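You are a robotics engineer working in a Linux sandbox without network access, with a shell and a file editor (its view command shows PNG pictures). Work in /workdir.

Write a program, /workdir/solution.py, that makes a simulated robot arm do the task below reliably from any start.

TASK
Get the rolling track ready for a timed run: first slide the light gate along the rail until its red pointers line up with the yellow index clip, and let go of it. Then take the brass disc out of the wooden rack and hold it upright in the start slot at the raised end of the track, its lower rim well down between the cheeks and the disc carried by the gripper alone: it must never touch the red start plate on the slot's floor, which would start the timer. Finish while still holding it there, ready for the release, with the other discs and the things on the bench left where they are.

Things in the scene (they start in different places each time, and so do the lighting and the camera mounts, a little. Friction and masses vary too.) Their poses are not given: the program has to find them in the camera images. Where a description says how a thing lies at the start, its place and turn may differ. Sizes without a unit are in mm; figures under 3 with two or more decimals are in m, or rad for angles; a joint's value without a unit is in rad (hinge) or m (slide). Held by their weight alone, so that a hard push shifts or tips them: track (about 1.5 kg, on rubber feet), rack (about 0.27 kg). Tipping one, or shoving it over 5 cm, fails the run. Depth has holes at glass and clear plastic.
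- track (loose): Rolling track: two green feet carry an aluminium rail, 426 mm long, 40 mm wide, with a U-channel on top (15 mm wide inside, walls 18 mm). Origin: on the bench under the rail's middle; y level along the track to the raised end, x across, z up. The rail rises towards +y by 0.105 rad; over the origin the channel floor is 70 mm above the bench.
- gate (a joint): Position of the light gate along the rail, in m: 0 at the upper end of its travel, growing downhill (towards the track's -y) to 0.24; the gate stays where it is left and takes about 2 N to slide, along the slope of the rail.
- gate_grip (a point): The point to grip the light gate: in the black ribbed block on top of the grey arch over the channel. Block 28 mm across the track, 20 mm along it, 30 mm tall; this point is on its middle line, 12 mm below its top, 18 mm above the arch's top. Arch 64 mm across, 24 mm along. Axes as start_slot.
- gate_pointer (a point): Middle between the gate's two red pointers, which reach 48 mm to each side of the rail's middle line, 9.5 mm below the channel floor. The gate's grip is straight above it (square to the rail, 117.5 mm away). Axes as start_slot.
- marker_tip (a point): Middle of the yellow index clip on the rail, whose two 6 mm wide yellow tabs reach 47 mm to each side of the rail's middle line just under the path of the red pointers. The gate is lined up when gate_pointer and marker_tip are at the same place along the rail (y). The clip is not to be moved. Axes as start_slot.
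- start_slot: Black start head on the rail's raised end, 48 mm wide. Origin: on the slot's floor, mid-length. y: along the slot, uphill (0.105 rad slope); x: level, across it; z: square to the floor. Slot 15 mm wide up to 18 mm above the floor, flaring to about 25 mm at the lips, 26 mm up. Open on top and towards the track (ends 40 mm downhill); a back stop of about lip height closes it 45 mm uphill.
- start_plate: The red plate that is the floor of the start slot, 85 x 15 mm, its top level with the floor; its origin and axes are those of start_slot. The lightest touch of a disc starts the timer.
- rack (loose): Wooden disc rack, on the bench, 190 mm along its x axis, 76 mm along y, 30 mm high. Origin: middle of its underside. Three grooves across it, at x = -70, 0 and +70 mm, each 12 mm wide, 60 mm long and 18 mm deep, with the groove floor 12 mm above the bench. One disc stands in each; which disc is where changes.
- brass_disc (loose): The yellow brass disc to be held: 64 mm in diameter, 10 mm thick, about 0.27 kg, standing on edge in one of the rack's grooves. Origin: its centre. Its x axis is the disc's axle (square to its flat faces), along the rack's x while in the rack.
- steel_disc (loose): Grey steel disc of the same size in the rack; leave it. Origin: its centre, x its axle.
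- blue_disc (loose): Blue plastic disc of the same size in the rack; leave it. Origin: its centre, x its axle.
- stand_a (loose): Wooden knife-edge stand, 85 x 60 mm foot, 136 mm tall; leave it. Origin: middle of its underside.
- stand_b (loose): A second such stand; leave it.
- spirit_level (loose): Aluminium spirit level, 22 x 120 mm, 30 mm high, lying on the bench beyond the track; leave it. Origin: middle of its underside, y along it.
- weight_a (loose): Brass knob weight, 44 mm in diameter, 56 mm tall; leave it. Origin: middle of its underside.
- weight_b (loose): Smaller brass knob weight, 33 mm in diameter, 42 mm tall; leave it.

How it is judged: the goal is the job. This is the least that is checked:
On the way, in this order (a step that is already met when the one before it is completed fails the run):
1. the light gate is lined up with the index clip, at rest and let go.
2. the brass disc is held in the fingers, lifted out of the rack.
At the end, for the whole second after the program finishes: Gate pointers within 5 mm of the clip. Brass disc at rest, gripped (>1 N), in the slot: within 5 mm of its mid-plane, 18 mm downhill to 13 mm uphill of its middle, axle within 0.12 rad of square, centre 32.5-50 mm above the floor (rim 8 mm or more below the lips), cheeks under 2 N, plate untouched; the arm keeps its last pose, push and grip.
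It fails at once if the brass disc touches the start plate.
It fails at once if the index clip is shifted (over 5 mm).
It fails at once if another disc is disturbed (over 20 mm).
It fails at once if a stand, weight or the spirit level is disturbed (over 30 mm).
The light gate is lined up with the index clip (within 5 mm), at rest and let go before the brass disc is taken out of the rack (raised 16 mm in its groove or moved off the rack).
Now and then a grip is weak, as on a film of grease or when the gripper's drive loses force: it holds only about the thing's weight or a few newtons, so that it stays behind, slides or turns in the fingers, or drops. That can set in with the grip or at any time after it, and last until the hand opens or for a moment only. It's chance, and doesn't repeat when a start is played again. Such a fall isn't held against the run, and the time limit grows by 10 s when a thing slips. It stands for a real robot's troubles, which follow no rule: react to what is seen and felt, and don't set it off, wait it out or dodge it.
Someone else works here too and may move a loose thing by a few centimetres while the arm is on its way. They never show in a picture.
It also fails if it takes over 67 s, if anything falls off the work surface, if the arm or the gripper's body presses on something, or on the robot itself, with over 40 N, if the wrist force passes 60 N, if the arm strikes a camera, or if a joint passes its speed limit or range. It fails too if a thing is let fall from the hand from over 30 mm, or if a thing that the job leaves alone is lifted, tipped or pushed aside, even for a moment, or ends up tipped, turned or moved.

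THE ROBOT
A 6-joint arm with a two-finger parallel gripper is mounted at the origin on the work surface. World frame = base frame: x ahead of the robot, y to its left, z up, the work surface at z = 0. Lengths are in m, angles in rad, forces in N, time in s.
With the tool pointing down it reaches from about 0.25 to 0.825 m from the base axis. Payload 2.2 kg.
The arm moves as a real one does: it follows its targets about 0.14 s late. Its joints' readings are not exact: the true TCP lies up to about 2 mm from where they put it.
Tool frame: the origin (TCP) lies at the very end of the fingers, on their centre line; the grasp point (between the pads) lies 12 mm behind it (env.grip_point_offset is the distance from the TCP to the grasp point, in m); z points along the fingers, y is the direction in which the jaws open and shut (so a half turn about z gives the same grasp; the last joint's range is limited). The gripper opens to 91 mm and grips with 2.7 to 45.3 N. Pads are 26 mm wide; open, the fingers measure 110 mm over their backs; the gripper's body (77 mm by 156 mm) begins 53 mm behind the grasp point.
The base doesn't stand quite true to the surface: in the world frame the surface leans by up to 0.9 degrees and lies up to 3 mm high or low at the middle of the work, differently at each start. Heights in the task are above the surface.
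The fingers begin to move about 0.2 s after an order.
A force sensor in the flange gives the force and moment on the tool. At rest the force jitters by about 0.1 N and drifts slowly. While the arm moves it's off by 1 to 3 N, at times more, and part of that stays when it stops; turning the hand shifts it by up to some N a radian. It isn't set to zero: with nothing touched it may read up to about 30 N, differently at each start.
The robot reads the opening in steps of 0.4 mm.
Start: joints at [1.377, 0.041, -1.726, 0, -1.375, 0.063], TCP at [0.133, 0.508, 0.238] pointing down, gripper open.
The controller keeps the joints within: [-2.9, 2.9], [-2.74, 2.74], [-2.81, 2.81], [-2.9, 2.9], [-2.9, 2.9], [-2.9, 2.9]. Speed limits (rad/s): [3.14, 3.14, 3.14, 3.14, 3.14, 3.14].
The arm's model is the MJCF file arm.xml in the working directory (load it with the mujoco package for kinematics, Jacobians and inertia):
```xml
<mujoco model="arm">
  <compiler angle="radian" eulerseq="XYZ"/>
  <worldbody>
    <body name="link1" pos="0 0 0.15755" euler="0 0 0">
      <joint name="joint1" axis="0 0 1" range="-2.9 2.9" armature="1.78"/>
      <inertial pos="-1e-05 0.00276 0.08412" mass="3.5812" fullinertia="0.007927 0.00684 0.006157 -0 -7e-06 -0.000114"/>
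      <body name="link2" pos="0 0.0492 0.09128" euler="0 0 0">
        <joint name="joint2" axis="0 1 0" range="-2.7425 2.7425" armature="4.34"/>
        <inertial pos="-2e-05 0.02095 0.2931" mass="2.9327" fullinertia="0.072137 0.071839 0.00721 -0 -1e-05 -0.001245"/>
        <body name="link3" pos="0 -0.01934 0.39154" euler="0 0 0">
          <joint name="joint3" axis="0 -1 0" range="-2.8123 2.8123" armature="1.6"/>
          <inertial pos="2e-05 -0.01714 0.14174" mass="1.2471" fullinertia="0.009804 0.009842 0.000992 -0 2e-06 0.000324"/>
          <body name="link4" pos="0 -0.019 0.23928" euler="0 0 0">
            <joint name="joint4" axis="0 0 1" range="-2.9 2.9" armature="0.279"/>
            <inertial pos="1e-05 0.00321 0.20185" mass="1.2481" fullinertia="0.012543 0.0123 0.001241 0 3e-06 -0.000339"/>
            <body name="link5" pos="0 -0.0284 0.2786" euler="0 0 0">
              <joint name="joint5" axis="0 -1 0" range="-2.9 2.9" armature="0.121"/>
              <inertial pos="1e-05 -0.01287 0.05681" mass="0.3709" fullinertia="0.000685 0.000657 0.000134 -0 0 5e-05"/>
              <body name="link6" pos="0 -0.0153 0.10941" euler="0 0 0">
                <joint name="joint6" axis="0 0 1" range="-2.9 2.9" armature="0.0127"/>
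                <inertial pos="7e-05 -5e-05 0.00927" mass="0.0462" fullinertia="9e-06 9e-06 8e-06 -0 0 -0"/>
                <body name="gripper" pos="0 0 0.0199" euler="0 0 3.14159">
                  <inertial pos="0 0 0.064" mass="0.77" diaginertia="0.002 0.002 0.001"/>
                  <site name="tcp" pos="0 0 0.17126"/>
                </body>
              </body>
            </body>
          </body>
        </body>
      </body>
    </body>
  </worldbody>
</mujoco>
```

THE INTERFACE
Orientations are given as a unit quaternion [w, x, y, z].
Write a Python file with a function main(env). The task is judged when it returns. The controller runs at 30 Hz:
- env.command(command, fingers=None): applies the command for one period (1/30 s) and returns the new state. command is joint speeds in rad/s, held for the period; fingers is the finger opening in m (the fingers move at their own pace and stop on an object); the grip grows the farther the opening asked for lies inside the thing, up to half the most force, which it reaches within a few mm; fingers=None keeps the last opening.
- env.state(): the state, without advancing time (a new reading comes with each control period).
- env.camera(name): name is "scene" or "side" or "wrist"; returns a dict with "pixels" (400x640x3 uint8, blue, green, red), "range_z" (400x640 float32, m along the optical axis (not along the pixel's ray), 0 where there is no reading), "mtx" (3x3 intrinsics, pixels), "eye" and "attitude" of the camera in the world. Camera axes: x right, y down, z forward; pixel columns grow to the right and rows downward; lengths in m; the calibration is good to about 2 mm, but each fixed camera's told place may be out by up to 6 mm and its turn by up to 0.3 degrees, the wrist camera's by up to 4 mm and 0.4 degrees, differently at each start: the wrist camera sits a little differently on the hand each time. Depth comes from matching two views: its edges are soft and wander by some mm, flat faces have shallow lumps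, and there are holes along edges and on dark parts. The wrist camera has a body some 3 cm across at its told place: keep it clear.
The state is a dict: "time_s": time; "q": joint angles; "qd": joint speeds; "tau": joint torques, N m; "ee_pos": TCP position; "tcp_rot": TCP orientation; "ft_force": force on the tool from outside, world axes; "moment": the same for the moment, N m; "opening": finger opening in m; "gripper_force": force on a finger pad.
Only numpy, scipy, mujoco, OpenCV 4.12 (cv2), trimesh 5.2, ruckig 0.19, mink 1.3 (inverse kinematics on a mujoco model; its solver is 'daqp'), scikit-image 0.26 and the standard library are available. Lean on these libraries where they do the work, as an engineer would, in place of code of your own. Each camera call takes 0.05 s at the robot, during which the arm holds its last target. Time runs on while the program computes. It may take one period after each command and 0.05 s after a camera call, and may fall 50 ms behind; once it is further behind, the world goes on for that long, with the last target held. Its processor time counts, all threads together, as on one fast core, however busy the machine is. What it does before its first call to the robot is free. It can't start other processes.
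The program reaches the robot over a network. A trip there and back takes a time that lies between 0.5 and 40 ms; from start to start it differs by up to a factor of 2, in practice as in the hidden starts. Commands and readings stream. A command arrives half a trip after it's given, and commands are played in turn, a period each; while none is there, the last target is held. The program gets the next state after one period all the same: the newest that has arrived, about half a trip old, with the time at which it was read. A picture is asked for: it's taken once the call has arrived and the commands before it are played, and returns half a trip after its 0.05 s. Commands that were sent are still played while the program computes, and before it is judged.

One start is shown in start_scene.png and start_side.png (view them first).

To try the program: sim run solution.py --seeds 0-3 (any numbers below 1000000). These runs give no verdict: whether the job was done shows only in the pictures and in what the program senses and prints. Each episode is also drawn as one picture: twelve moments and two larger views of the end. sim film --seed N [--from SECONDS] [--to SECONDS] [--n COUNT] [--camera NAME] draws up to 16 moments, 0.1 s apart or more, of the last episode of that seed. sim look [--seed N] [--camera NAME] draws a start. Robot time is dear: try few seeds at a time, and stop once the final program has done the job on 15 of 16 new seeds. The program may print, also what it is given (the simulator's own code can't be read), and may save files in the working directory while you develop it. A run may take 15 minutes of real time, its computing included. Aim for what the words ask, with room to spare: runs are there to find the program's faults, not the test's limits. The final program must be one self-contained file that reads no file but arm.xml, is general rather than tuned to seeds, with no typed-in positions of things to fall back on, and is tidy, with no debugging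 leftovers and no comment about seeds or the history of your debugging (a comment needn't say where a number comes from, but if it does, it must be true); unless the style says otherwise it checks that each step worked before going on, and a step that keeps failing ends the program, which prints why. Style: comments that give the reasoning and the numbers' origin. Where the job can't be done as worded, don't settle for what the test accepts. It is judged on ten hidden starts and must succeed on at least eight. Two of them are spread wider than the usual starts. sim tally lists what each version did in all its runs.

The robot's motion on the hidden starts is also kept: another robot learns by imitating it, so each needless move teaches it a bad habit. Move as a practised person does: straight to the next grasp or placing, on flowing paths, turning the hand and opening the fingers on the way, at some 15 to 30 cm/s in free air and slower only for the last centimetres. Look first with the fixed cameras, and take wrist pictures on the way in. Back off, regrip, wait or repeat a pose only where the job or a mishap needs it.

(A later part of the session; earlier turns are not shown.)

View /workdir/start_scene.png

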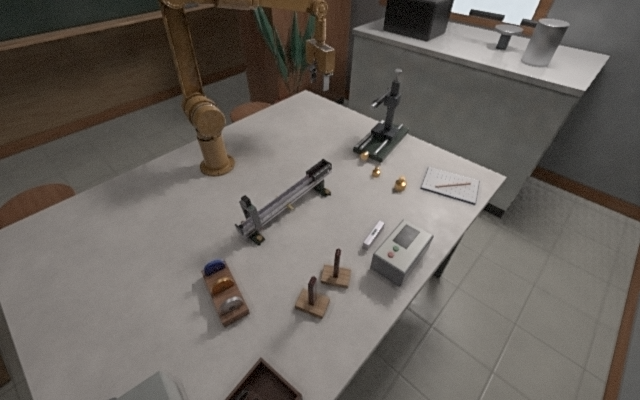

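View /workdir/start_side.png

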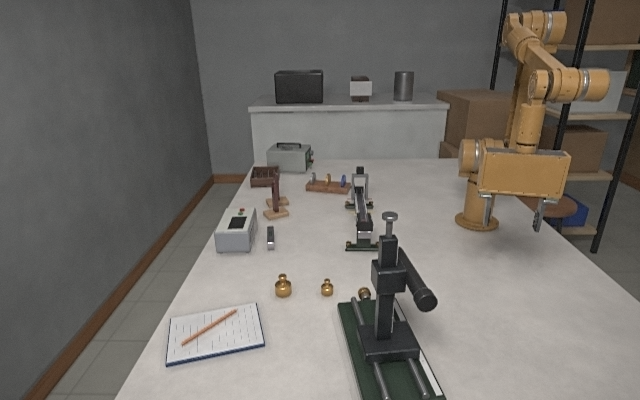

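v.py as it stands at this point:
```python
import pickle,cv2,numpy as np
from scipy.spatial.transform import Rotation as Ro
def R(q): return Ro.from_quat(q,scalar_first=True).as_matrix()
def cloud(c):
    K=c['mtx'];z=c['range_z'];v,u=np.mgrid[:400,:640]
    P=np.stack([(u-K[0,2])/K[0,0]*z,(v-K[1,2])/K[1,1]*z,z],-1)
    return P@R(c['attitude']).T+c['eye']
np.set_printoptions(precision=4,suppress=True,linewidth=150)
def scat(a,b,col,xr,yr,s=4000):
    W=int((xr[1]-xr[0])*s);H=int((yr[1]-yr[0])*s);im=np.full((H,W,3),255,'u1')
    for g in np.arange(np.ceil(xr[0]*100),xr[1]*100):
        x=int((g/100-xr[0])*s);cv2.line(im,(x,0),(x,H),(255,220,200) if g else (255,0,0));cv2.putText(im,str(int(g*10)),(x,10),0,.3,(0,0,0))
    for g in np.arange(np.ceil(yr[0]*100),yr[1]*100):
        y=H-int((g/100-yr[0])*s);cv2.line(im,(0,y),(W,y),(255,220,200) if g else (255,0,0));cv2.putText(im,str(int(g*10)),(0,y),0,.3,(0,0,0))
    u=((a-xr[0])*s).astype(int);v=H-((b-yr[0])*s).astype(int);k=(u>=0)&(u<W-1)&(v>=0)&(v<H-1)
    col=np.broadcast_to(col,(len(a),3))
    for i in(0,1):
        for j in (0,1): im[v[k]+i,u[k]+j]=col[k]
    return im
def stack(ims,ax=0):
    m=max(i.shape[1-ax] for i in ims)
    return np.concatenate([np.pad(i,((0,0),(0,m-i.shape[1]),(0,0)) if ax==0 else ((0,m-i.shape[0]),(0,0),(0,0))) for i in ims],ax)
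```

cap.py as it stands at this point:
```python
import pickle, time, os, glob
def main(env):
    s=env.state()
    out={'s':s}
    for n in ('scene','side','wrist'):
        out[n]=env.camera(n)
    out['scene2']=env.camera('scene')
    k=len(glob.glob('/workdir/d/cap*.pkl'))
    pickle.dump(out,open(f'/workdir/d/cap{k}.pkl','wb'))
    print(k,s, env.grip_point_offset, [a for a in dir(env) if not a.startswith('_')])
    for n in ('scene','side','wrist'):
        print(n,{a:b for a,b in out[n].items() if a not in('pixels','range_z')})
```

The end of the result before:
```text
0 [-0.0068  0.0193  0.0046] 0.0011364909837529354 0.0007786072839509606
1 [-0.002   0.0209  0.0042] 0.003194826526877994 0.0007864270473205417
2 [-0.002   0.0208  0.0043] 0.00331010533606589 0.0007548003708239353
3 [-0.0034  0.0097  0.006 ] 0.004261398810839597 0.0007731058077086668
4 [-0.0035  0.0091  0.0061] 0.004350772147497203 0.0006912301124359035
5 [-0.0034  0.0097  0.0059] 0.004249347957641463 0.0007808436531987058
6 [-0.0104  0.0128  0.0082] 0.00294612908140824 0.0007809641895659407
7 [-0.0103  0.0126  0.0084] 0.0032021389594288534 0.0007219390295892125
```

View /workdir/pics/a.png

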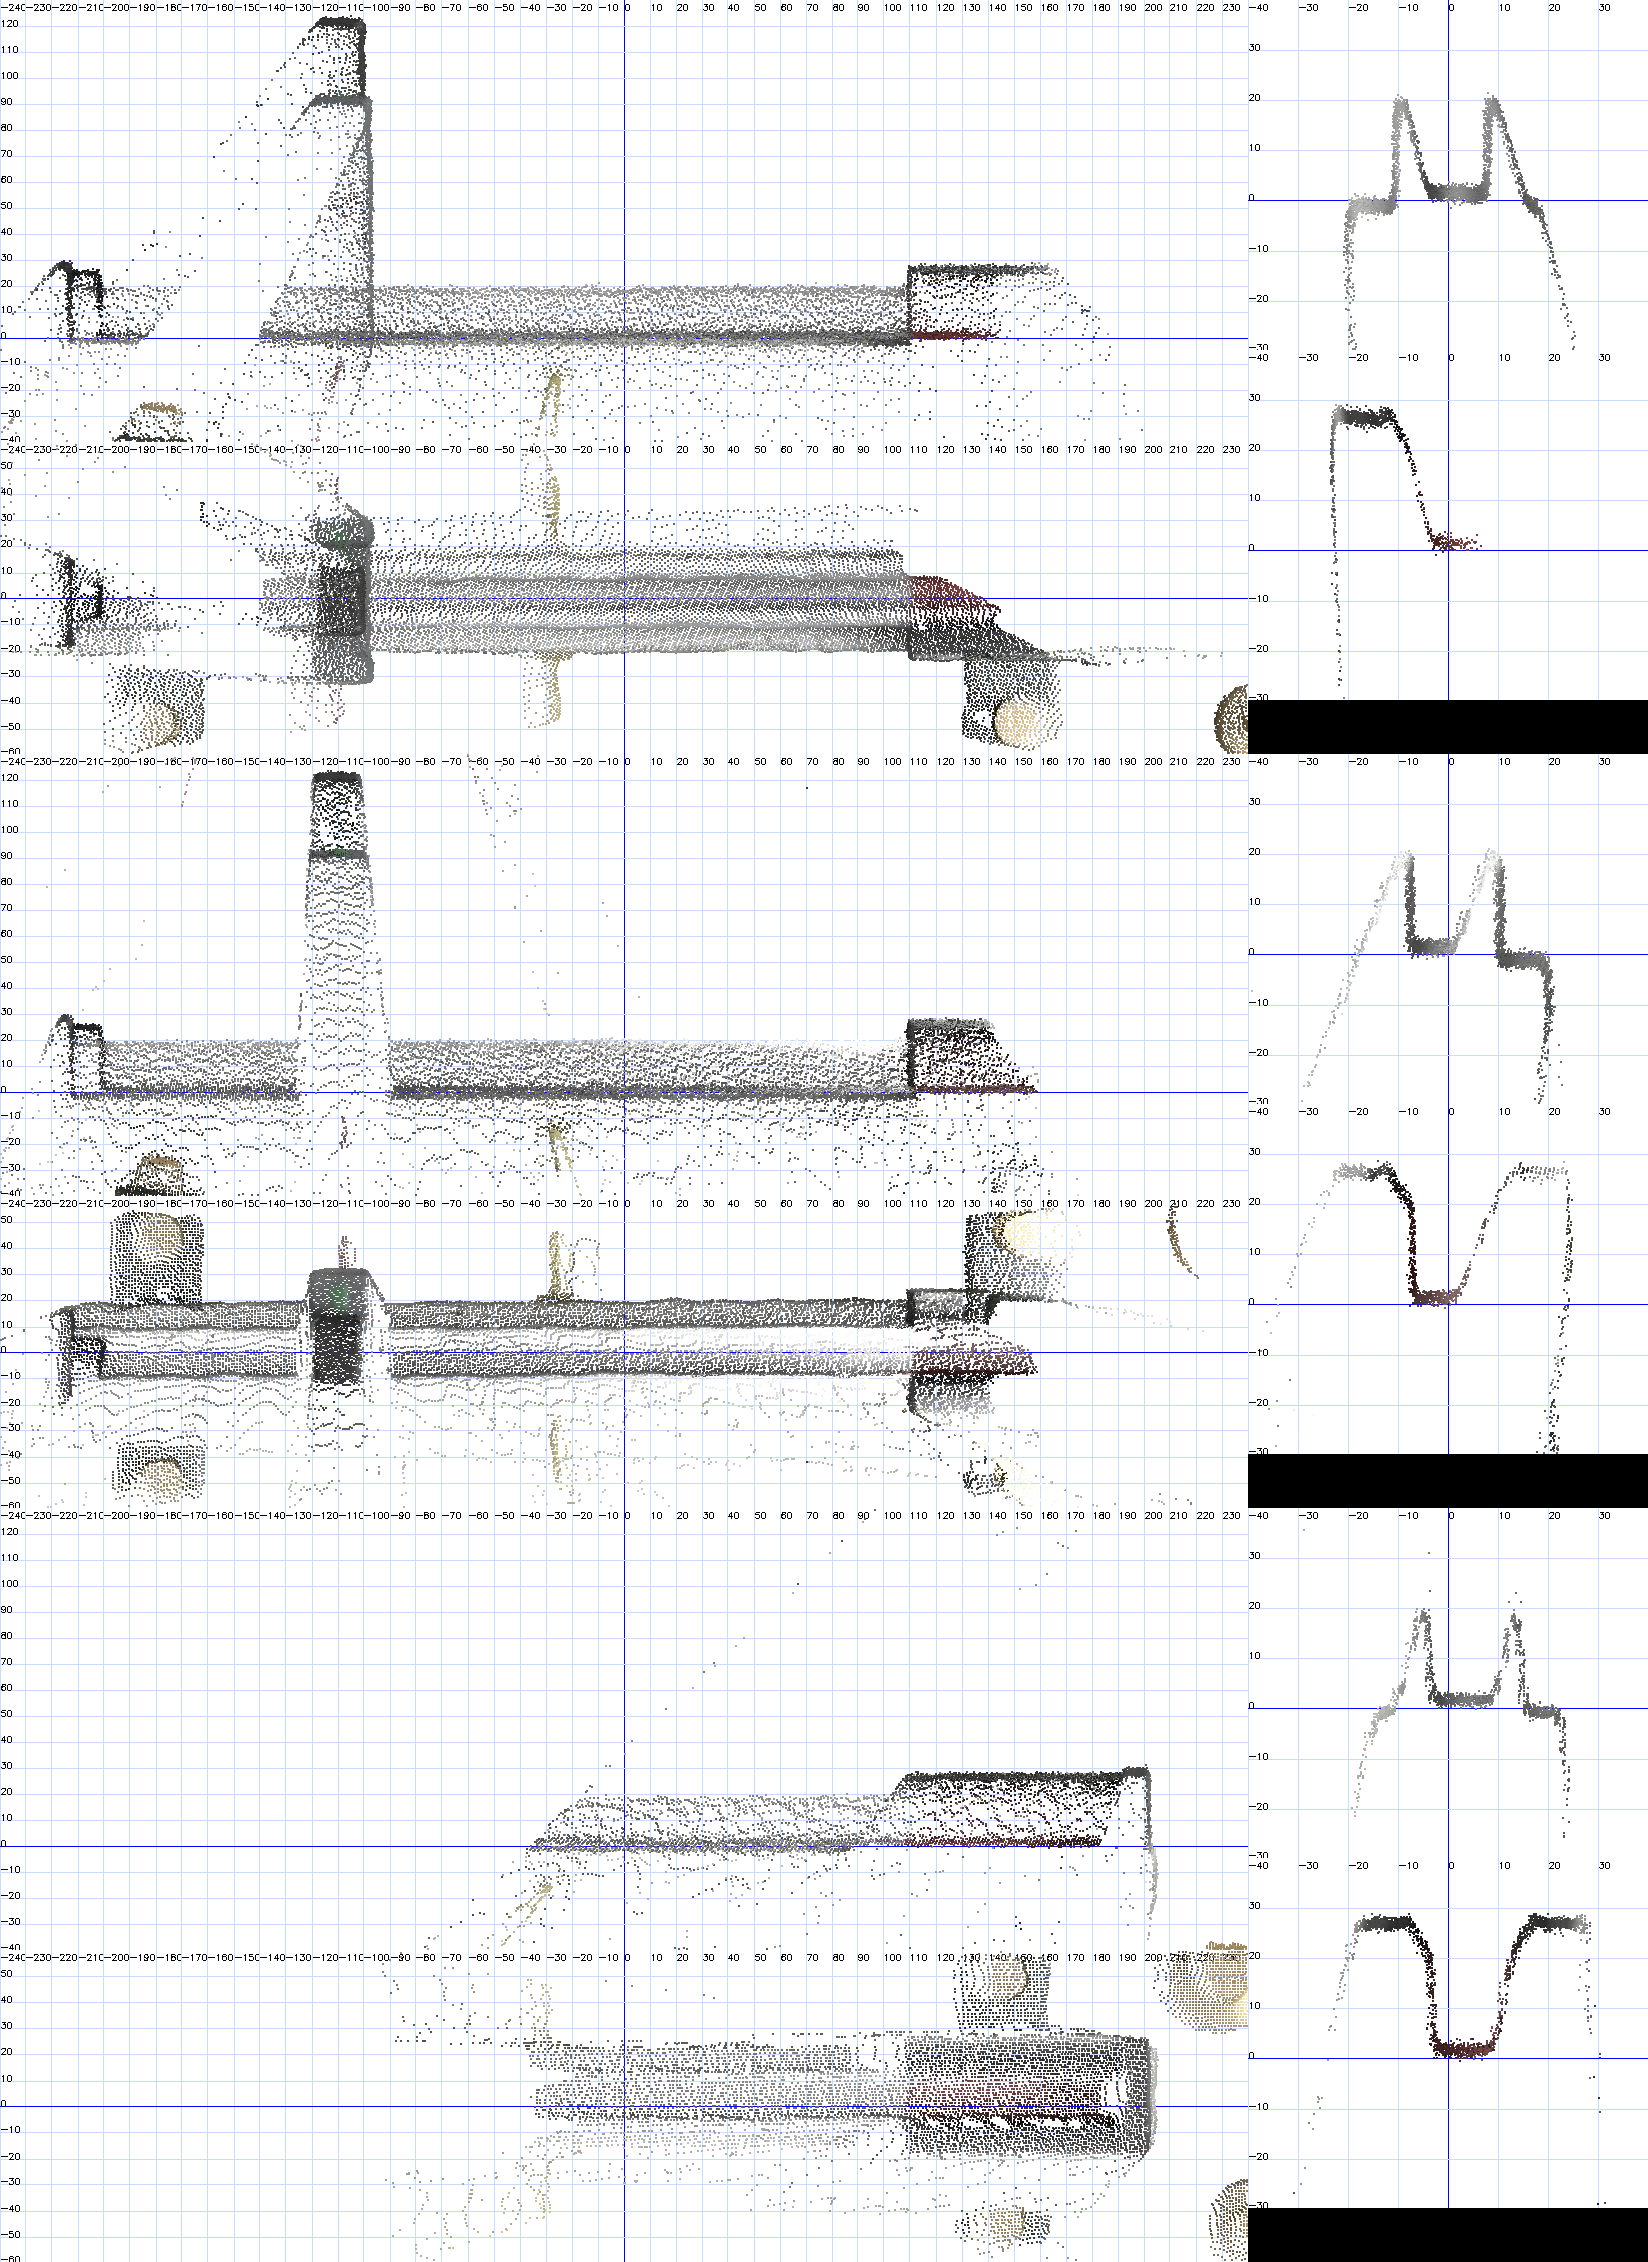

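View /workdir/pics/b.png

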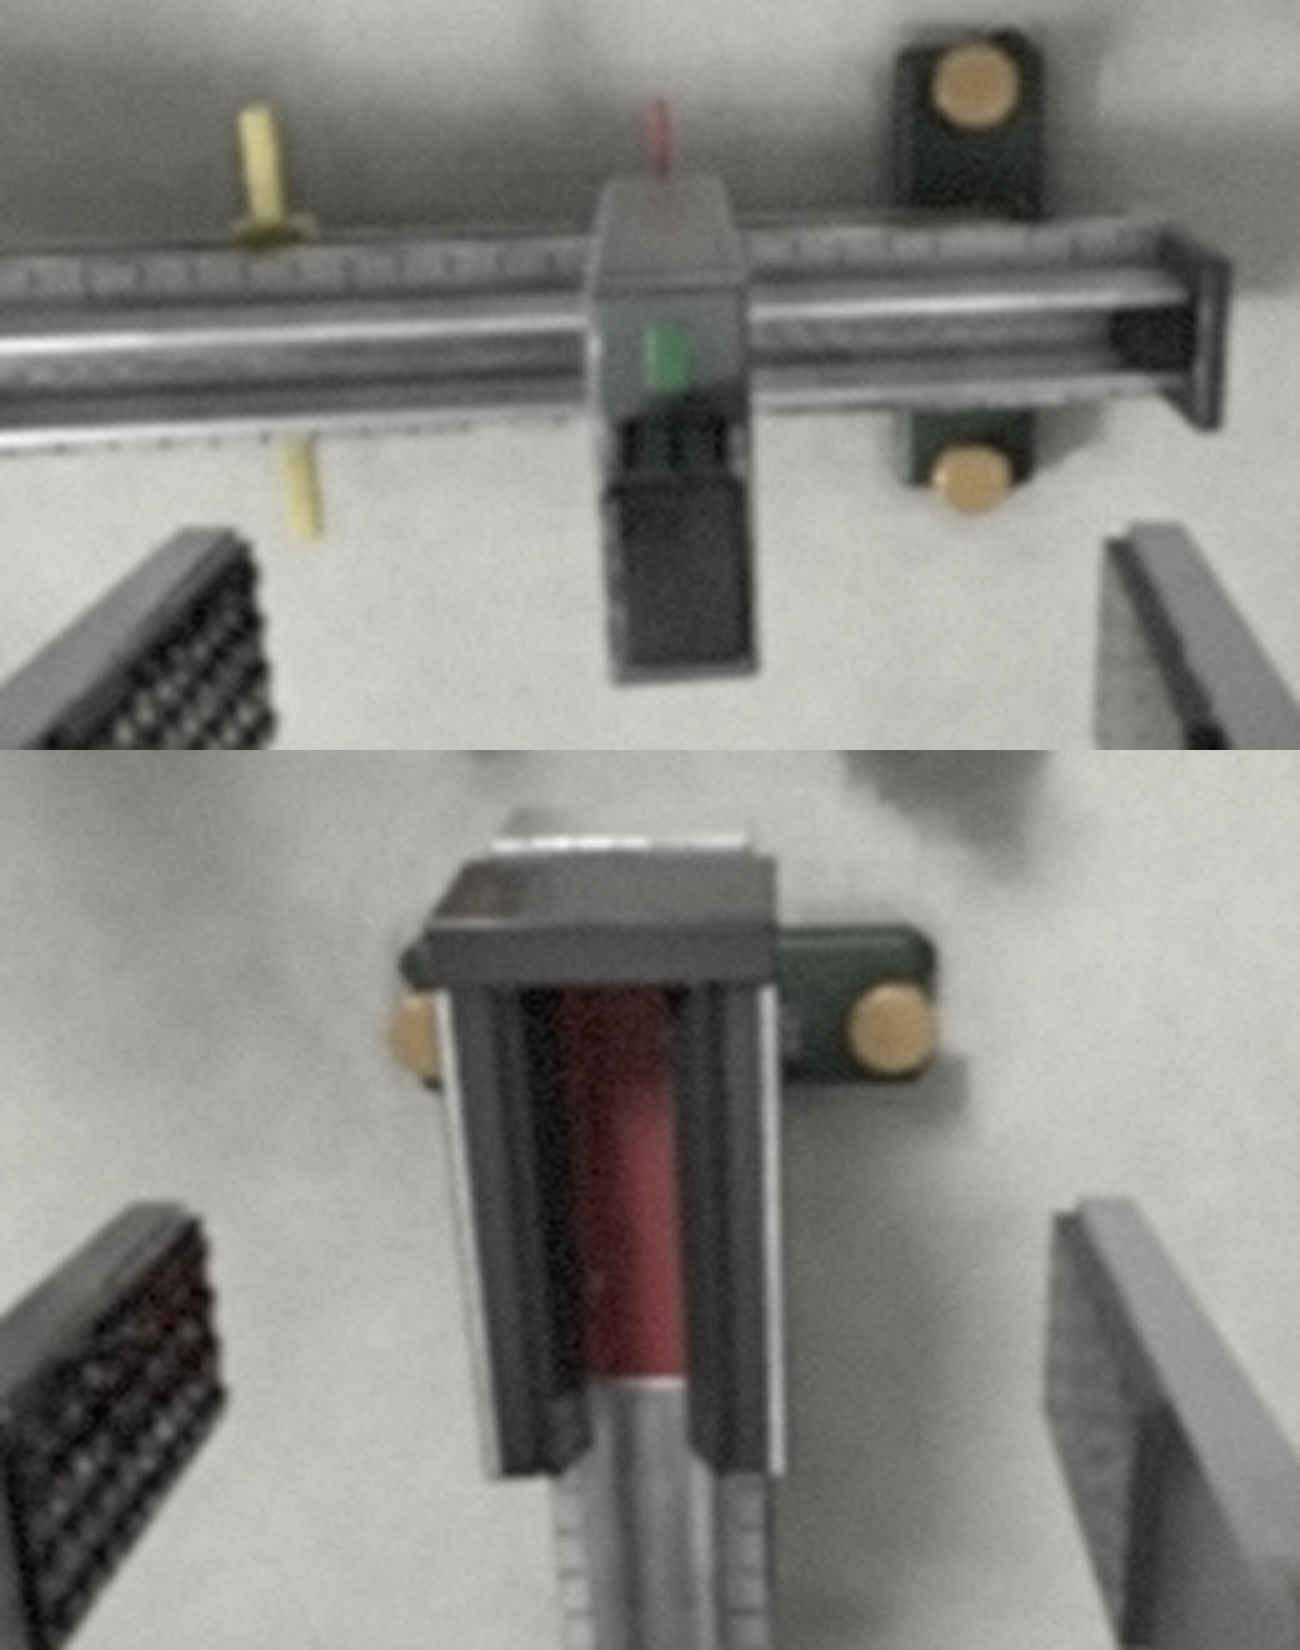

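```bash
cd /workdir; cat > solution.py <<'E'
"""Line the light gate up with the index clip, then hold the brass disc in the start slot.

The fixed scene camera gives a first fix on the track and the rack. Wrist pictures taken on the
way in refine it by fitting the parts' shapes to the depth points. Lengths are in m; sizes come
from the task description unless marked as measured (read off wrist-camera point clouds).
"""
from collections import deque

import cv2
import mujoco
import numpy as np
from scipy.spatial.transform import Rotation

cv2.setNumThreads(1)

DT = 1 / 30
FAST, NEAR, SLOW = 0.27, 0.14, 0.06  # m/s: in free air, on the way in, for the last centimetres
TURN_RATE = 1.3                      # rad/s of the hand; leaves the joints well under 3.14
TRIES = 4                            # per step, before the program gives up

DISC_R, DISC_HALF = 0.032, 0.005
GROOVES = (-0.07, 0.0, 0.07)
DISC_IN_RACK = 0.012 + DISC_R        # height of a racked disc's centre


class Failed(Exception):
    """A step cannot be completed; the message says why."""


# ---------------------------------------------------------------- frames

def frame(rot=np.eye(3), pos=(0, 0, 0)):
    T = np.eye(4)
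    T[:3, :3], T[:3, 3] = rot, pos
    return T


def from_quat(quat, pos):
    return frame(Rotation.from_quat(quat, scalar_first=True).as_matrix(), pos)


def to_world(T, points):
    return np.asarray(points) @ T[:3, :3].T + T[:3, 3]


def to_local(T, points):
    return (np.asarray(points) - T[:3, 3]) @ T[:3, :3]


def unit(v):
    return v / np.linalg.norm(v)


def turn_z(angle):
    return Rotation.from_rotvec([0, 0, angle]).as_matrix()


# ---------------------------------------------------------------- shapes, as signed distances

def boxes_distance(points, boxes):
    """Distance to a union of boxes, each (x0, x1, y0, y1, z0, z1), mirrored in x."""
    x, y, z = np.abs(points[:, 0]), points[:, 1], points[:, 2]
    b = boxes.T[:, :, None]
    dx, dy, dz = (np.maximum(b[2 * i] - v, v - b[2 * i + 1]) for i, v in enumerate((x, y, z)))
    outside = np.sqrt(np.maximum(dx, 0) ** 2 + np.maximum(dy, 0) ** 2 + np.maximum(dz, 0) ** 2)
    return (outside + np.minimum(np.maximum(np.maximum(dx, dy), dz), 0)).min(axis=0)


# The slot's frame in the track's; the slot's middle is a measured 155 mm up from the rail's.
SLOPE = 0.105
SLOT = (frame(Rotation.from_rotvec([SLOPE, 0, 0]).as_matrix(), (0, 0, 0.070))
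        @ frame(pos=(0, 0.155, 0)))

# In mm, in the slot's frame. Wall and stop thicknesses and the rail's top are measured.
TRACK_BOXES = np.array([
    (-20, 20, -368, 58, -25, -2.5),    # rail
    (-10, 10, -368, 53, -25, 0),       # channel floor and start plate
    (7.5, 10, -368, -40, -10, 18),     # channel walls
    (7.5, 24, -40, 53, -2.5, 19),      # cheeks ...
    (10, 24, -40, 53, -2.5, 23),       # ... and their flare, in two steps
    (12, 24, -40, 53, -2.5, 26),
    (-24, 24, 45, 53, -2.5, 28),       # back stop
    (-18, 18, -368, -362, -10, 28),    # stop at the low end
]) / 1000
GATE_GRIP_Z = 0.1175 - 0.0095          # above the channel floor
GATE_BOXES = np.array([(-32, 32, -12, 12, 0, 90), (-14, 14, -10, 10, 80, 120)]) / 1000
RACK_BOX = np.array([(-95, 95, -38, 38, -10, 30)]) / 1000


def track_distance(points):
    return boxes_distance(to_local(SLOT, points), TRACK_BOXES)


def disc_distance(points):
    radial = np.hypot(points[:, 1], points[:, 2]) - DISC_R
    axial = np.abs(points[:, 0]) - DISC_HALF
    return (np.hypot(np.maximum(radial, 0), np.maximum(axial, 0))
            + np.minimum(np.maximum(radial, axial), 0))


def rack_distance(points):
    nearest_groove = np.clip(np.round(points[:, 0] / GROOVES[2]), -1, 1) * GROOVES[2]
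    on_disc = points - (0, 0, DISC_IN_RACK)
    on_disc[:, 0] -= nearest_groove
    return np.minimum(boxes_distance(points, RACK_BOX), disc_distance(on_disc))


def grid(xs, ys, height):
    return [(x, y, height(y) if callable(height) else height) for x in xs for y in ys]


# Heights expected on and around each thing, for the coarse search; the zeros are bare bench.
TRACK_HEIGHTS = np.array(
    grid((-0.007, 0.007), np.linspace(-0.2, 0.1, 11), lambda y: 0.084 + SLOPE * y)
    + grid((-0.015, 0.015), np.linspace(0.12, 0.195, 6), lambda y: 0.096 + SLOPE * y)
    + grid((-0.04, 0.04), np.linspace(-0.14, 0.1, 7), 0)
    + grid((-0.01, 0, 0.01), (-0.24, -0.228, 0.225, 0.237), 0))
RACK_HEIGHTS = np.array(
    grid((-0.087, -0.047, -0.023, 0.023, 0.047, 0.087), (-0.028, 0, 0.028), 0.030)
    + grid(GROOVES, (-0.012, -0.004, 0.004, 0.012), 0.072)
    + grid(np.linspace(-0.08, 0.08, 5), (-0.052, 0.052), 0)
    + grid((-0.11, 0.11), (-0.025, 0, 0.025), 0))

XYZ, XYZ_YAW = (0, 1, 2), (0, 1, 2, 5)


def thin(points, count):
    """At most `count` of the points, picked at random so that no image pattern biases a fit."""
    if len(points) <= count:
        return points
    return points[np.random.default_rng(0).choice(len(points), count, replace=False)]


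def fit(distance, points, T, free, scales):
    """Gauss-Newton fit of a shape's pose T to points, over the `free` ones of its own six axes.

    Points further off than the current scale hardly count, so clutter and the smeared depth
    along edges drop out as the scale shrinks."""
    free, eps = list(free), 2e-4
    for scale in scales:
        p = to_local(T, points)
        d = distance(p)
        normal = np.stack([distance(p + eps * e) - d for e in np.eye(3)], axis=1) / eps
        J = np.hstack([normal, np.cross(p, normal)])[:, free]
        weighted = J.T / (1 + (d / scale) ** 2) ** 2
        damping = np.diag(np.array([1, 1, 1, 1e-3, 1e-3, 1e-3])[free])
        step = np.zeros(6)
        step[free] = np.linalg.solve(weighted @ J + damping, weighted @ d)
        T = T @ frame(Rotation.from_rotvec(step[3:]).as_matrix(), step[:3])
    return T


def best_shift(distance, points, axis, shifts, scale):
    """The shift of a shape along one direction that puts most points on its surface."""
    moved = points[None] - shifts[:, None, None] * np.asarray(axis)
    d = distance(moved.reshape(-1, 3)).reshape(len(shifts), -1)
    return shifts[np.argmax((1 / (1 + (d / scale) ** 2)).sum(axis=1))]


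# ---------------------------------------------------------------- pictures

class View:
    """One picture as coloured world points, with the bench's plane as this picture shows it."""
    CELL = 0.005
    CORNER, CELLS = np.array([-0.1, -0.9]), (240, 360)  # height map: all the arm can reach ahead

    def __init__(self, shot, camera, tool=None):
        self.camera, self.tool, self.K = camera, tool, shot["mtx"]
        self.pixels, self.depth = shot["pixels"], shot["range_z"]
        # Points on depth jumps float between two surfaces: drop those steeper than about 80 deg.
        box = np.ones((3, 3), np.uint8)
        jump = cv2.dilate(self.depth, box) - cv2.erode(np.where(self.depth > 0, self.depth, 9), box)
        keep = (self.depth > 0) & (self.depth < 1.8) & (jump < 12 * self.depth / self.K[0, 0])
        if tool is not None:  # the wrist camera is close enough for every other pixel to do
            keep[1::2] = keep[:, 1::2] = False
        v, u = np.nonzero(keep)
        self.points = camera[:3, 3] + self.rays(u, v) * self.depth[v, u, None]
        self.colours = self.pixels[v, u]
        self.bench = self.fit_bench()
        self.level = to_local(self.bench, self.points)
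        # The bench is neutral grey, so it shows the colour of the light.
        self.white = np.median(self.colours[np.abs(self.level[:, 2]) < 0.003][::16], axis=0)
        # Shapes are fitted to what stands on the bench, less the hand and what it may hold.
        self.is_hand = np.zeros(len(v), bool)
        if tool is not None:
            x, y, z = to_local(tool, self.points).T
            self.is_hand = (z < -0.06) | ((z < 0.003) & (np.abs(x) < 0.017) & (np.abs(y) < 0.06))
        self.standing = (self.level[:, 2] > 0.006) & (self.level[:, 2] < 0.21) & ~self.is_hand
        self.noise = 0.001 if tool is not None else 0.003  # measured scatter on flat faces, rounded up

    def rays(self, u, v):
        """World directions through pixels, scaled to unit depth."""
        K = self.K
        local = np.stack([(u - K[0, 2]) / K[0, 0], (v - K[1, 2]) / K[1, 1], np.ones(len(u))], axis=1)
        return local @ self.camera[:3, :3].T

    def fit_bench(self):
        p = self.points[::7]
        p = p[(np.abs(p[:, 2]) < 0.025) & (np.hypot(p[:, 0], p[:, 1]) < 0.95)]
        if len(p) < 200:
            raise Failed("the bench is not in the picture")
        A = np.c_[p[:, :2], np.ones(len(p))]
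        plane = np.array([0, 0, np.median(p[:, 2])])
        for band in (0.01, 0.005, 0.003, 0.003):
            on = np.abs(A @ plane - p[:, 2]) < band
            plane = np.linalg.lstsq(A[on], p[on, 2], rcond=None)[0]
        z, x = unit(np.array([-plane[0], -plane[1], 1])), unit(np.array([1, 0, plane[0]]))
        return frame(np.c_[x, np.cross(z, x), z], (0, 0, plane[2]))

    def chroma(self, colours):
        """Blue, green and red shares of colours, with the light's tint taken out."""
        balanced = (colours + 4.0) / (self.white + 4.0)  # the offset calms the noise of dark pixels
        return balanced / balanced.sum(axis=-1, keepdims=True)

    def height_map(self):
        p = self.level[~self.is_hand & (self.level[:, 2] < 0.21)]
        cell = np.floor((p[:, :2] - self.CORNER) / self.CELL).astype(int)
        inside = ((cell >= 0) & (cell < self.CELLS)).all(axis=1)
        heights = np.full(self.CELLS, -1.0)
        np.maximum.at(heights, tuple(cell[inside].T), p[inside, 2])
        return np.where(heights > -1, heights, cv2.dilate(heights, np.ones((2, 2), np.uint8)))

    def search(self, expected, middle_height, prior):
        """Coarse pose of a thing: where the height map is most like the `expected` heights.

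        With a prior only its surroundings are tried, as far as someone may have moved it."""
        heights = self.height_map()
        if prior is None:
            low, high = middle_height
            cells = np.argwhere((heights[::2, ::2] > low) & (heights[::2, ::2] < high)) * 2
            yaws = np.arange(-np.pi, np.pi, 0.06)
        else:
            T = np.linalg.inv(self.bench) @ prior
            around = np.mgrid[-14:15, -14:15].reshape(2, -1).T
            cells = ((T[:2, 3] - self.CORNER) / self.CELL).astype(int) + around
            yaws = np.arctan2(T[1, 0], T[0, 0]) + 0.06 * np.arange(-5, 6)
        flat, best = heights.astype(np.float32).ravel(), (np.inf, None, None)
        stride, wanted = np.array([self.CELLS[1], 1]), expected[:, 2].astype(np.float32)
        for yaw in yaws if len(cells) else ():
            offsets = np.round((expected @ turn_z(yaw).T)[:, :2] / self.CELL).astype(int)
            found = flat.take((cells @ stride)[:, None] + offsets @ stride, mode="clip")
            # Hidden cells say nothing either way; a 15 mm difference is a full miss.
            cost = np.where(found > -1, np.minimum(np.abs(found - wanted) / 0.015, 1), 0.45).mean(axis=1)
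            if cost.min() < best[0]:
                best = (cost.min(), cells[cost.argmin()], yaw)
        if best[1] is None:
            return None
        return self.bench @ frame(turn_z(best[2]), (*(self.CORNER + (best[1] + 0.5) * self.CELL), 0))

    def near(self, distance, T, reach, count):
        p = thin(self.points[self.standing], 8 * count)
        return thin(p[distance(to_local(T, p)) < reach], count)

    def refine(self, distance, T, count=900):
        """Fit a thing standing on the bench; None unless the points near it lie on its surface."""
        points = self.near(distance, T, 0.012, count)
        if len(points) < 100:
            return None
        T = fit(distance, points, T, XYZ_YAW, np.geomspace(0.006, self.noise, 9))
        on_surface = np.mean(np.abs(distance(to_local(T, points))) < 2.5 * self.noise)
        DEBUG("refine", distance.__name__, len(points), round(on_surface, 2))
        return T if on_surface > 0.7 else None

    def find_track(self, prior=None):
        T = self.search(TRACK_HEIGHTS, (0.06, 0.1), prior)
        if T is None:
            return None
        # The rail looks alike all along, so its place lengthwise is found by trying shifts.
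        points = self.near(track_distance, T, 0.015, 400)
        T = fit(track_distance, points, T, (0, 2, 5), (0.006, 0.004, 0.003))
        uphill = SLOT[:3, 1]
        shift = best_shift(track_distance, to_local(T, points), uphill,
                           np.arange(-0.03, 0.031, 0.002), 2 * self.noise)
        return self.refine(track_distance, T @ frame(pos=shift * uphill))

    def find_gate(self, slot):
        """The gate's y in the slot's frame, from the only points that stand high over the rail."""
        p = to_local(slot, self.points[self.standing])
        p = thin(p[(np.abs(p[:, 0]) < 0.036) & (p[:, 1] > -0.38) & (p[:, 1] < -0.04)
                   & (p[:, 2] > 0.07) & (p[:, 2] < 0.13)], 400)
        if len(p) < 15:
            return None
        shifts = np.median(p[:, 1]) + np.arange(-0.015, 0.015, 0.0005)
        return best_shift(lambda q: boxes_distance(q, GATE_BOXES), p, (0, 1, 0), shifts, 2 * self.noise)

    def find_marks(self, slot):
        """The y of the red pointers and of the yellow tabs in the slot's frame (None if unseen).

        They are too thin for good depth, so their pixels are cast onto the planes they lie in."""
        blue, green, red = cv2.split(cv2.multiply(self.pixels, (*(self.white.min() / self.white), 0)))
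        eye = to_local(slot, self.camera[:3, 3])

        def along(strength, threshold, z, x_from):
            v, u = np.nonzero(strength > threshold)
            rays = self.rays(u, v) @ slot[:3, :3]
            depth = (z - eye[2]) / rays[:, 2]
            p, seen = eye + rays * depth[:, None], self.depth[v, u]
            ok = ((np.abs(p[:, 0]) > x_from) & (np.abs(p[:, 0]) < 0.048) & (p[:, 1] > -0.37)
                  & (p[:, 1] < -0.04) & ((seen == 0) | (seen > depth - 0.01)))
            y, weight = p[ok, 1], strength[v, u][ok].astype(float)
            if len(y) < 6:
                return None
            close = np.abs(y[:, None] - y) < 0.005
            group = close[np.argmax(close @ weight)]
            group = np.abs(y - np.average(y[group], weights=weight[group])) < 0.005
            DEBUG("mark", z, len(y), group.sum(), weight[group].max())
            return np.average(y[group], weights=weight[group]) if group.sum() >= 6 else None

        # Lemon yellow has as much green as red and red has as little green as blue; the
        # brass knobs on the feet lie halfway and score nothing as either.
        redness = cv2.subtract(cv2.subtract(red, green), cv2.multiply(cv2.absdiff(green, blue), 1.5))
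        yellowness = cv2.subtract(cv2.subtract(green, blue), cv2.multiply(cv2.absdiff(red, green), 2))
        return along(redness, 10, -0.0095, 0.033), along(yellowness, 12, -0.013, 0.025)  # tab z measured

    def find_brass_in_rack(self, prior=None):
        """The poses of the rack and of the brass disc in it, or None."""
        rack = self.search(RACK_HEIGHTS, (0.025, 0.085), prior)
        rack = rack if rack is None else self.refine(rack_distance, rack)
        if rack is None:
            return None
        p, colours = to_local(rack, self.points[self.standing]), self.colours[self.standing]
        discs = []
        for x in GROOVES:
            on = (p[:, 2] > 0.042) & (disc_distance(p - (x, 0, DISC_IN_RACK)) < 0.006)
            if on.sum() >= 10:
                blue, _, red = np.median(self.chroma(colours[on]), axis=0)
                discs.append((red - blue, x, p[on]))
        DEBUG("discs", [(round(d[0], 2), d[1], len(d[2])) for d in discs])
        if not discs:
            return None
        warmth, x, points = max(discs, key=lambda disc: disc[0])
        if warmth < 0.08:  # steel is neutral and the plastic disc is blue
            return None
        disc = fit(disc_distance, thin(points, 400), frame(pos=(x, 0, DISC_IN_RACK)), XYZ,
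                   [2 * self.noise] * 3 + [self.noise] * 3)
        return rack, rack @ disc

    def find_held_disc(self, guess):
        """The disc's centre in the tool's frame, from the rim that shows ahead of the fingers."""
        p = to_local(self.tool, self.points)
        ahead = ((p[:, 0] > 0.015) & (p[:, 0] < 0.06) & (np.abs(p[:, 1]) < 0.008)
                 & (p[:, 2] > -0.05) & (p[:, 2] < 0.05))
        blue, _, red = self.chroma(self.colours[ahead]).T
        p = p[ahead][red - blue > 0.05]
        if len(p) < 25:
            return None
        disc = frame(turn_z(np.pi / 2), guess)
        slid = best_shift(disc_distance, to_local(disc, p), (0, 0, 1), np.arange(-0.01, 0.04, 0.002), 0.003)
        disc = fit(disc_distance, p, disc @ frame(pos=(0, 0, slid)), (1, 2), np.geomspace(0.005, 0.001, 7))
        on_rim = np.abs(disc_distance(to_local(disc, p))) < 0.002
        DEBUG("held", len(p), on_rim.sum(), disc[:3, 3] * 1000, np.percentile(p[on_rim, 1], (3, 97)) * 1000)
        return disc[:3, 3] if on_rim.sum() >= 25 else None


def camera_offset(view):
    """How far the wrist camera sees the open fingers from where they are, in the tool's frame.

    Their pads lie symmetrically about y = 0 and the sides that face the camera at x = 13 mm."""
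    p = to_local(view.tool, view.points)
    p = p[(p[:, 2] > -0.036) & (p[:, 2] < -0.008) & (np.abs(p[:, 0]) < 0.02) & (np.abs(p[:, 1]) < 0.065)]
    if len(p) < 50:
        raise Failed("the wrist camera does not see the fingers")
    x = np.percentile(p[:, 0], 92) - 0.013
    pads = p[np.abs(p[:, 0] - x) < 0.008, 1]
    y = (np.median(pads[pads > 0]) + np.median(pads[pads < 0])) / 2
    return np.array([x, y, 0])


def DEBUG(*a):
    print("   ", *a)
E
cat > t1.py <<'E'
from v import *
import solution as S, time, glob
for f in sorted(glob.glob('d/cap*.pkl')+glob.glob('d/w*.pkl')):
    d=pickle.load(open(f,'rb'));print(f)
    t=time.process_time();c=d['scene'];V=S.View(c,S.from_quat(c['attitude'],c['eye']));t1=time.process_time()
    T=V.find_track();t2=time.process_time();r=V.find_brass_in_rack();t3=time.process_time()
    yaw=lambda T:np.arctan2(T[1,0],T[0,0])
    print(T[:3,3],yaw(T),V.find_gate(T@S.SLOT),r[0][:3,3],yaw(r[0]),r[1][:3,3],np.diff([t,t1,t2,t3]))
    s=d.get('s') or d['s0'];c=d['wrist'];tool=S.from_quat(s['tcp_rot'],s['ee_pos']);cam=S.from_quat(c['attitude'],c['eye'])
    mount=np.linalg.inv(tool)@cam;off=S.camera_offset(S.View(c,cam,tool));print('off',off*1000)
    for i,w in enumerate(d.get('w',[])):
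        c=w[0];t=time.process_time();tool=S.from_quat(c['attitude'],c['eye'])@np.linalg.inv(mount)
        try:V=S.View(c,tool@S.frame(pos=-off)@mount,tool)
        except S.Failed: continue
        t1=time.process_time()
        if i in(0,1,2,6,7):
            T2=V.find_track(T)
            if T2 is not None: print(i,T2[:3,3],yaw(T2),V.find_gate(T2@S.SLOT),V.find_marks(T2@S.SLOT),t1-t,time.process_time()-t1)
        elif '5089' in f:
            r2=V.find_brass_in_rack(r[0]);print(i,r2[0][:3,3],yaw(r2[0]),r2[1][:3,3],time.process_time()-t1)
E
OMP_NUM_THREADS=1 python t1.py
```

```text
d/cap0.pkl
    refine track_distance 408 0.97
    refine rack_distance 431 1.0
    discs [(np.float64(0.03), -0.07, 148), (np.float64(-0.18), 0.0, 153), (np.float64(0.3), 0.07, 124)]
[ 0.5561  0.0479 -0.0027] 0.03504428800868709 -0.3214479487454188 [ 0.462  -0.3356 -0.0089] 2.677234968176748 [ 0.3986 -0.3042  0.0312] [0.0242 0.0343 0.0399]
off [ 0.0348 -0.1695  0.    ]
d/cap1.pkl
    refine track_distance 332 0.92
    refine rack_distance 550 0.99
    discs [(np.float64(0.04), -0.07, 132), (np.float64(-0.24), 0.0, 143), (np.float64(0.24), 0.07, 121)]
[ 0.4803  0.2216 -0.0037] 0.20138094939418183 -0.28271896100773886 [ 0.5784 -0.2888 -0.0025] -2.836886509308282 [ 0.5124 -0.3111  0.0402] [0.0145 0.0324 0.0436]
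off [-1.8574 -3.0095  0.    ]
d/cap2.pkl
    refine track_distance 407 0.96
    refine rack_distance 374 0.99
    discs [(np.float64(0.02), -0.07, 131), (np.float64(0.3), 0.0, 129), (np.float64(-0.2), 0.07, 116)]
[0.6398 0.125  0.0002] -0.16541587769140945 -0.2842165707489586 [ 0.4078 -0.2554 -0.0057] 2.8813096548238417 [ 0.4084 -0.2555  0.0368] [0.0156 0.0347 0.0433]
off [-3.3643  0.2253  0.    ]
d/cap3.pkl
    refine track_distance 432 0.96
    refine rack_distance 417 0.99
    discs [(np.float64(-0.13), -0.07, 106), (np.float64(0.06), 0.0, 95), (np.float64(0.15), 0.07, 104)]
[0.5019 0.1876 0.0111] -0.19523924607280874 -0.2576606876584617 [ 0.43   -0.2154  0.0079] 0.36477110880112706 [ 0.4961 -0.1914  0.0494] [0.0142 0.0353 0.0441]
off [-2.4401  1.0262  0.    ]
d/w4794.pkl
    refine track_distance 332 0.92
    refine rack_distance 550 0.99
    discs [(np.float64(0.04), -0.07, 132), (np.float64(-0.24), 0.0, 143), (np.float64(0.24), 0.07, 121)]
[ 0.4803  0.2216 -0.0037] 0.20138094939418183 -0.28271896100773886 [ 0.5784 -0.2888 -0.0025] -2.836886509308282 [ 0.5124 -0.3111  0.0402] [0.025  0.0335 0.0439]
off [-1.8574 -3.0095  0.    ]
    refine track_distance 900 0.98
    mark -0.0095 52 52 24.0
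    mark -0.013 194 194 33.0
0 [0.4742 0.2261 0.0034] 0.18859336522852413 -0.28435052201531 (np.float64(-0.28384766565993635), np.float64(-0.20640543787066848)) 0.008084618999999904 0.02260268600000004
    refine track_distance 900 0.95
    mark -0.0095 13 13 13.0
    mark -0.013 203 203 31.0
1 [0.4747 0.2258 0.0052] 0.18573278317006067 -0.28477978895140943 (np.float64(-0.28321872374864715), np.float64(-0.20839209392420288)) 0.007836688000000036 0.022845676000000092
    refine track_distance 900 0.98
    mark -0.0095 40 40 16.0
    mark -0.013 281 280 36.0
2 [0.4751 0.2255 0.0051] 0.18562684126206927 -0.28209424010339645 (np.float64(-0.28349518155678377), np.float64(-0.20874730656668486)) 0.00747896800000003 0.02182513500000005
    refine track_distance 788 0.97
6 [0.4761 0.2267 0.0034] 0.18560234379904525 None (None, None) 0.006938938000000006 0.019771702999999974
    refine track_distance 439 0.93
7 [0.4767 0.2263 0.0032] 0.185870256662295 None (None, None) 0.006987757999999955 0.015709258000000004
d/w5089.pkl
    refine track_distance 432 0.96
    refine rack_distance 417 0.99
    discs [(np.float64(-0.13), -0.07, 106), (np.float64(0.06), 0.0, 95), (np.float64(0.15), 0.07, 104)]
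[0.5019 0.1876 0.0111] -0.19523924607280874 -0.2576606876584617 [ 0.43   -0.2154  0.0079] 0.36477110880112706 [ 0.4961 -0.1914  0.0494] [0.0135 0.036  0.0445]
off [-2.4401  1.0262  0.    ]
    refine track_distance 900 0.98
    mark -0.0095 99 99 26.0
    mark -0.013 272 272 28.0
0 [0.499  0.1904 0.0056] -0.1939051884478487 -0.25860720652506547 (np.float64(-0.25778568509835675), np.float64(-0.1746770482664)) 0.007192937999999982 0.021431205000000064
    refine track_distance 900 0.99
    mark -0.0095 52 52 22.0
    mark -0.013 224 224 31.0
1 [0.5009 0.1914 0.0081] -0.18634751853495873 -0.2609074715989325 (np.float64(-0.25833916659595707), np.float64(-0.17756876427878834)) 0.007461249000000114 0.02190970499999989
    refine track_distance 900 0.97
    mark -0.0095 71 71 24.0
    mark -0.013 303 293 34.0
2 [0.5012 0.1907 0.0082] -0.18909967163394287 -0.2605278187067611 (np.float64(-0.25834949203578517), np.float64(-0.17772216918665257)) 0.007302659000000045 0.021786934999999952
    refine rack_distance 900 0.98
    discs [(np.float64(-0.17), -0.07, 168), (np.float64(-0.01), 0.0, 88), (np.float64(0.13), 0.07, 109)]
3 [ 0.4338 -0.2155  0.0024] 0.3793897632007283 [ 0.5    -0.19    0.0464] 0.012998214999999869
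    refine rack_distance 900 1.0
    discs [(np.float64(-0.17), -0.07, 440), (np.float64(-0.02), 0.0, 219), (np.float64(0.14), 0.07, 288)]
4 [ 0.434  -0.2159  0.0026] 0.3780789032920664 [ 0.4994 -0.1906  0.0465] 0.014625297000000037
    refine rack_distance 900 0.98
    discs [(np.float64(-0.16), -0.07, 158), (np.float64(-0.01), 0.0, 83), (np.float64(0.13), 0.07, 111)]
5 [ 0.4335 -0.2154  0.0024] 0.38051015399858396 [ 0.4991 -0.1896  0.0464] 0.013307125000000086
    refine track_distance 900 0.98
    mark -0.013 188 179 27.0
6 [0.5018 0.1899 0.0063] -0.17964708452016717 None (None, np.float64(-0.1744234847331741)) 0.006857918000000129 0.01939338299999993
    refine track_distance 900 0.98
7 [0.5027 0.1897 0.0063] -0.18191356556601918 None (None, None) 0.006885607999999932 0.019513542000000106
d/w6456.pkl
    refine track_distance 407 0.96
    refine rack_distance 374 0.99
    discs [(np.float64(0.02), -0.07, 131), (np.float64(0.3), 0.0, 129), (np.float64(-0.2), 0.07, 116)]
[0.6398 0.125  0.0002] -0.16541587769140945 -0.2842165707489586 [ 0.4078 -0.2554 -0.0057] 2.8813096548238417 [ 0.4084 -0.2555  0.0368] [0.0149 0.035  0.0434]
off [-3.3643  0.2253  0.    ]
    refine track_distance 900 0.49
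    refine track_distance 900 0.96
    mark -0.0095 21 21 14.0
    mark -0.013 46 46 16.0
1 [0.6407 0.1224 0.0021] -0.16088271991249578 -0.2874308223581272 (np.float64(-0.2851241630038835), np.float64(-0.1993587282635213)) 0.006684126999999984 0.02053634399999993
    refine track_distance 900 0.97
    mark -0.0095 36 36 16.0
    mark -0.013 98 37 30.0
2 [0.6409 0.1222 0.0021] -0.16391679862774203 -0.2845915399048249 (np.float64(-0.2852498702104912), np.float64(-0.041346526627748265)) 0.00675561800000013 0.020763813999999936
    refine track_distance 560 0.85
6 [0.6436 0.1218 0.0004] -0.15447882319229161 -0.2868909153796475 (None, None) 0.005917286999999938 0.01639576900000006
    refine track_distance 566 0.81
7 [0.6429 0.1226 0.0003] -0.159253380584218 -0.2859322336946639 (None, None) 0.0059229569999998954 0.016780358999999967
```

```bash
cd /workdir; python -c "
from v import *
ims=[]
for f in ('6456','4794'):
  d=pickle.load(open(f'd/w{f}.pkl','rb'))
  for i in (1,2):
    c=d['w'][i][0];ims.append(cv2.resize(c['pixels'][130:260,0:400],None,fx=3.5,fy=3.5,interpolation=cv2.INTER_CUBIC))
cv2.imwrite('pics/a.png',stack(ims))
"
```

View /workdir/pics/a.png

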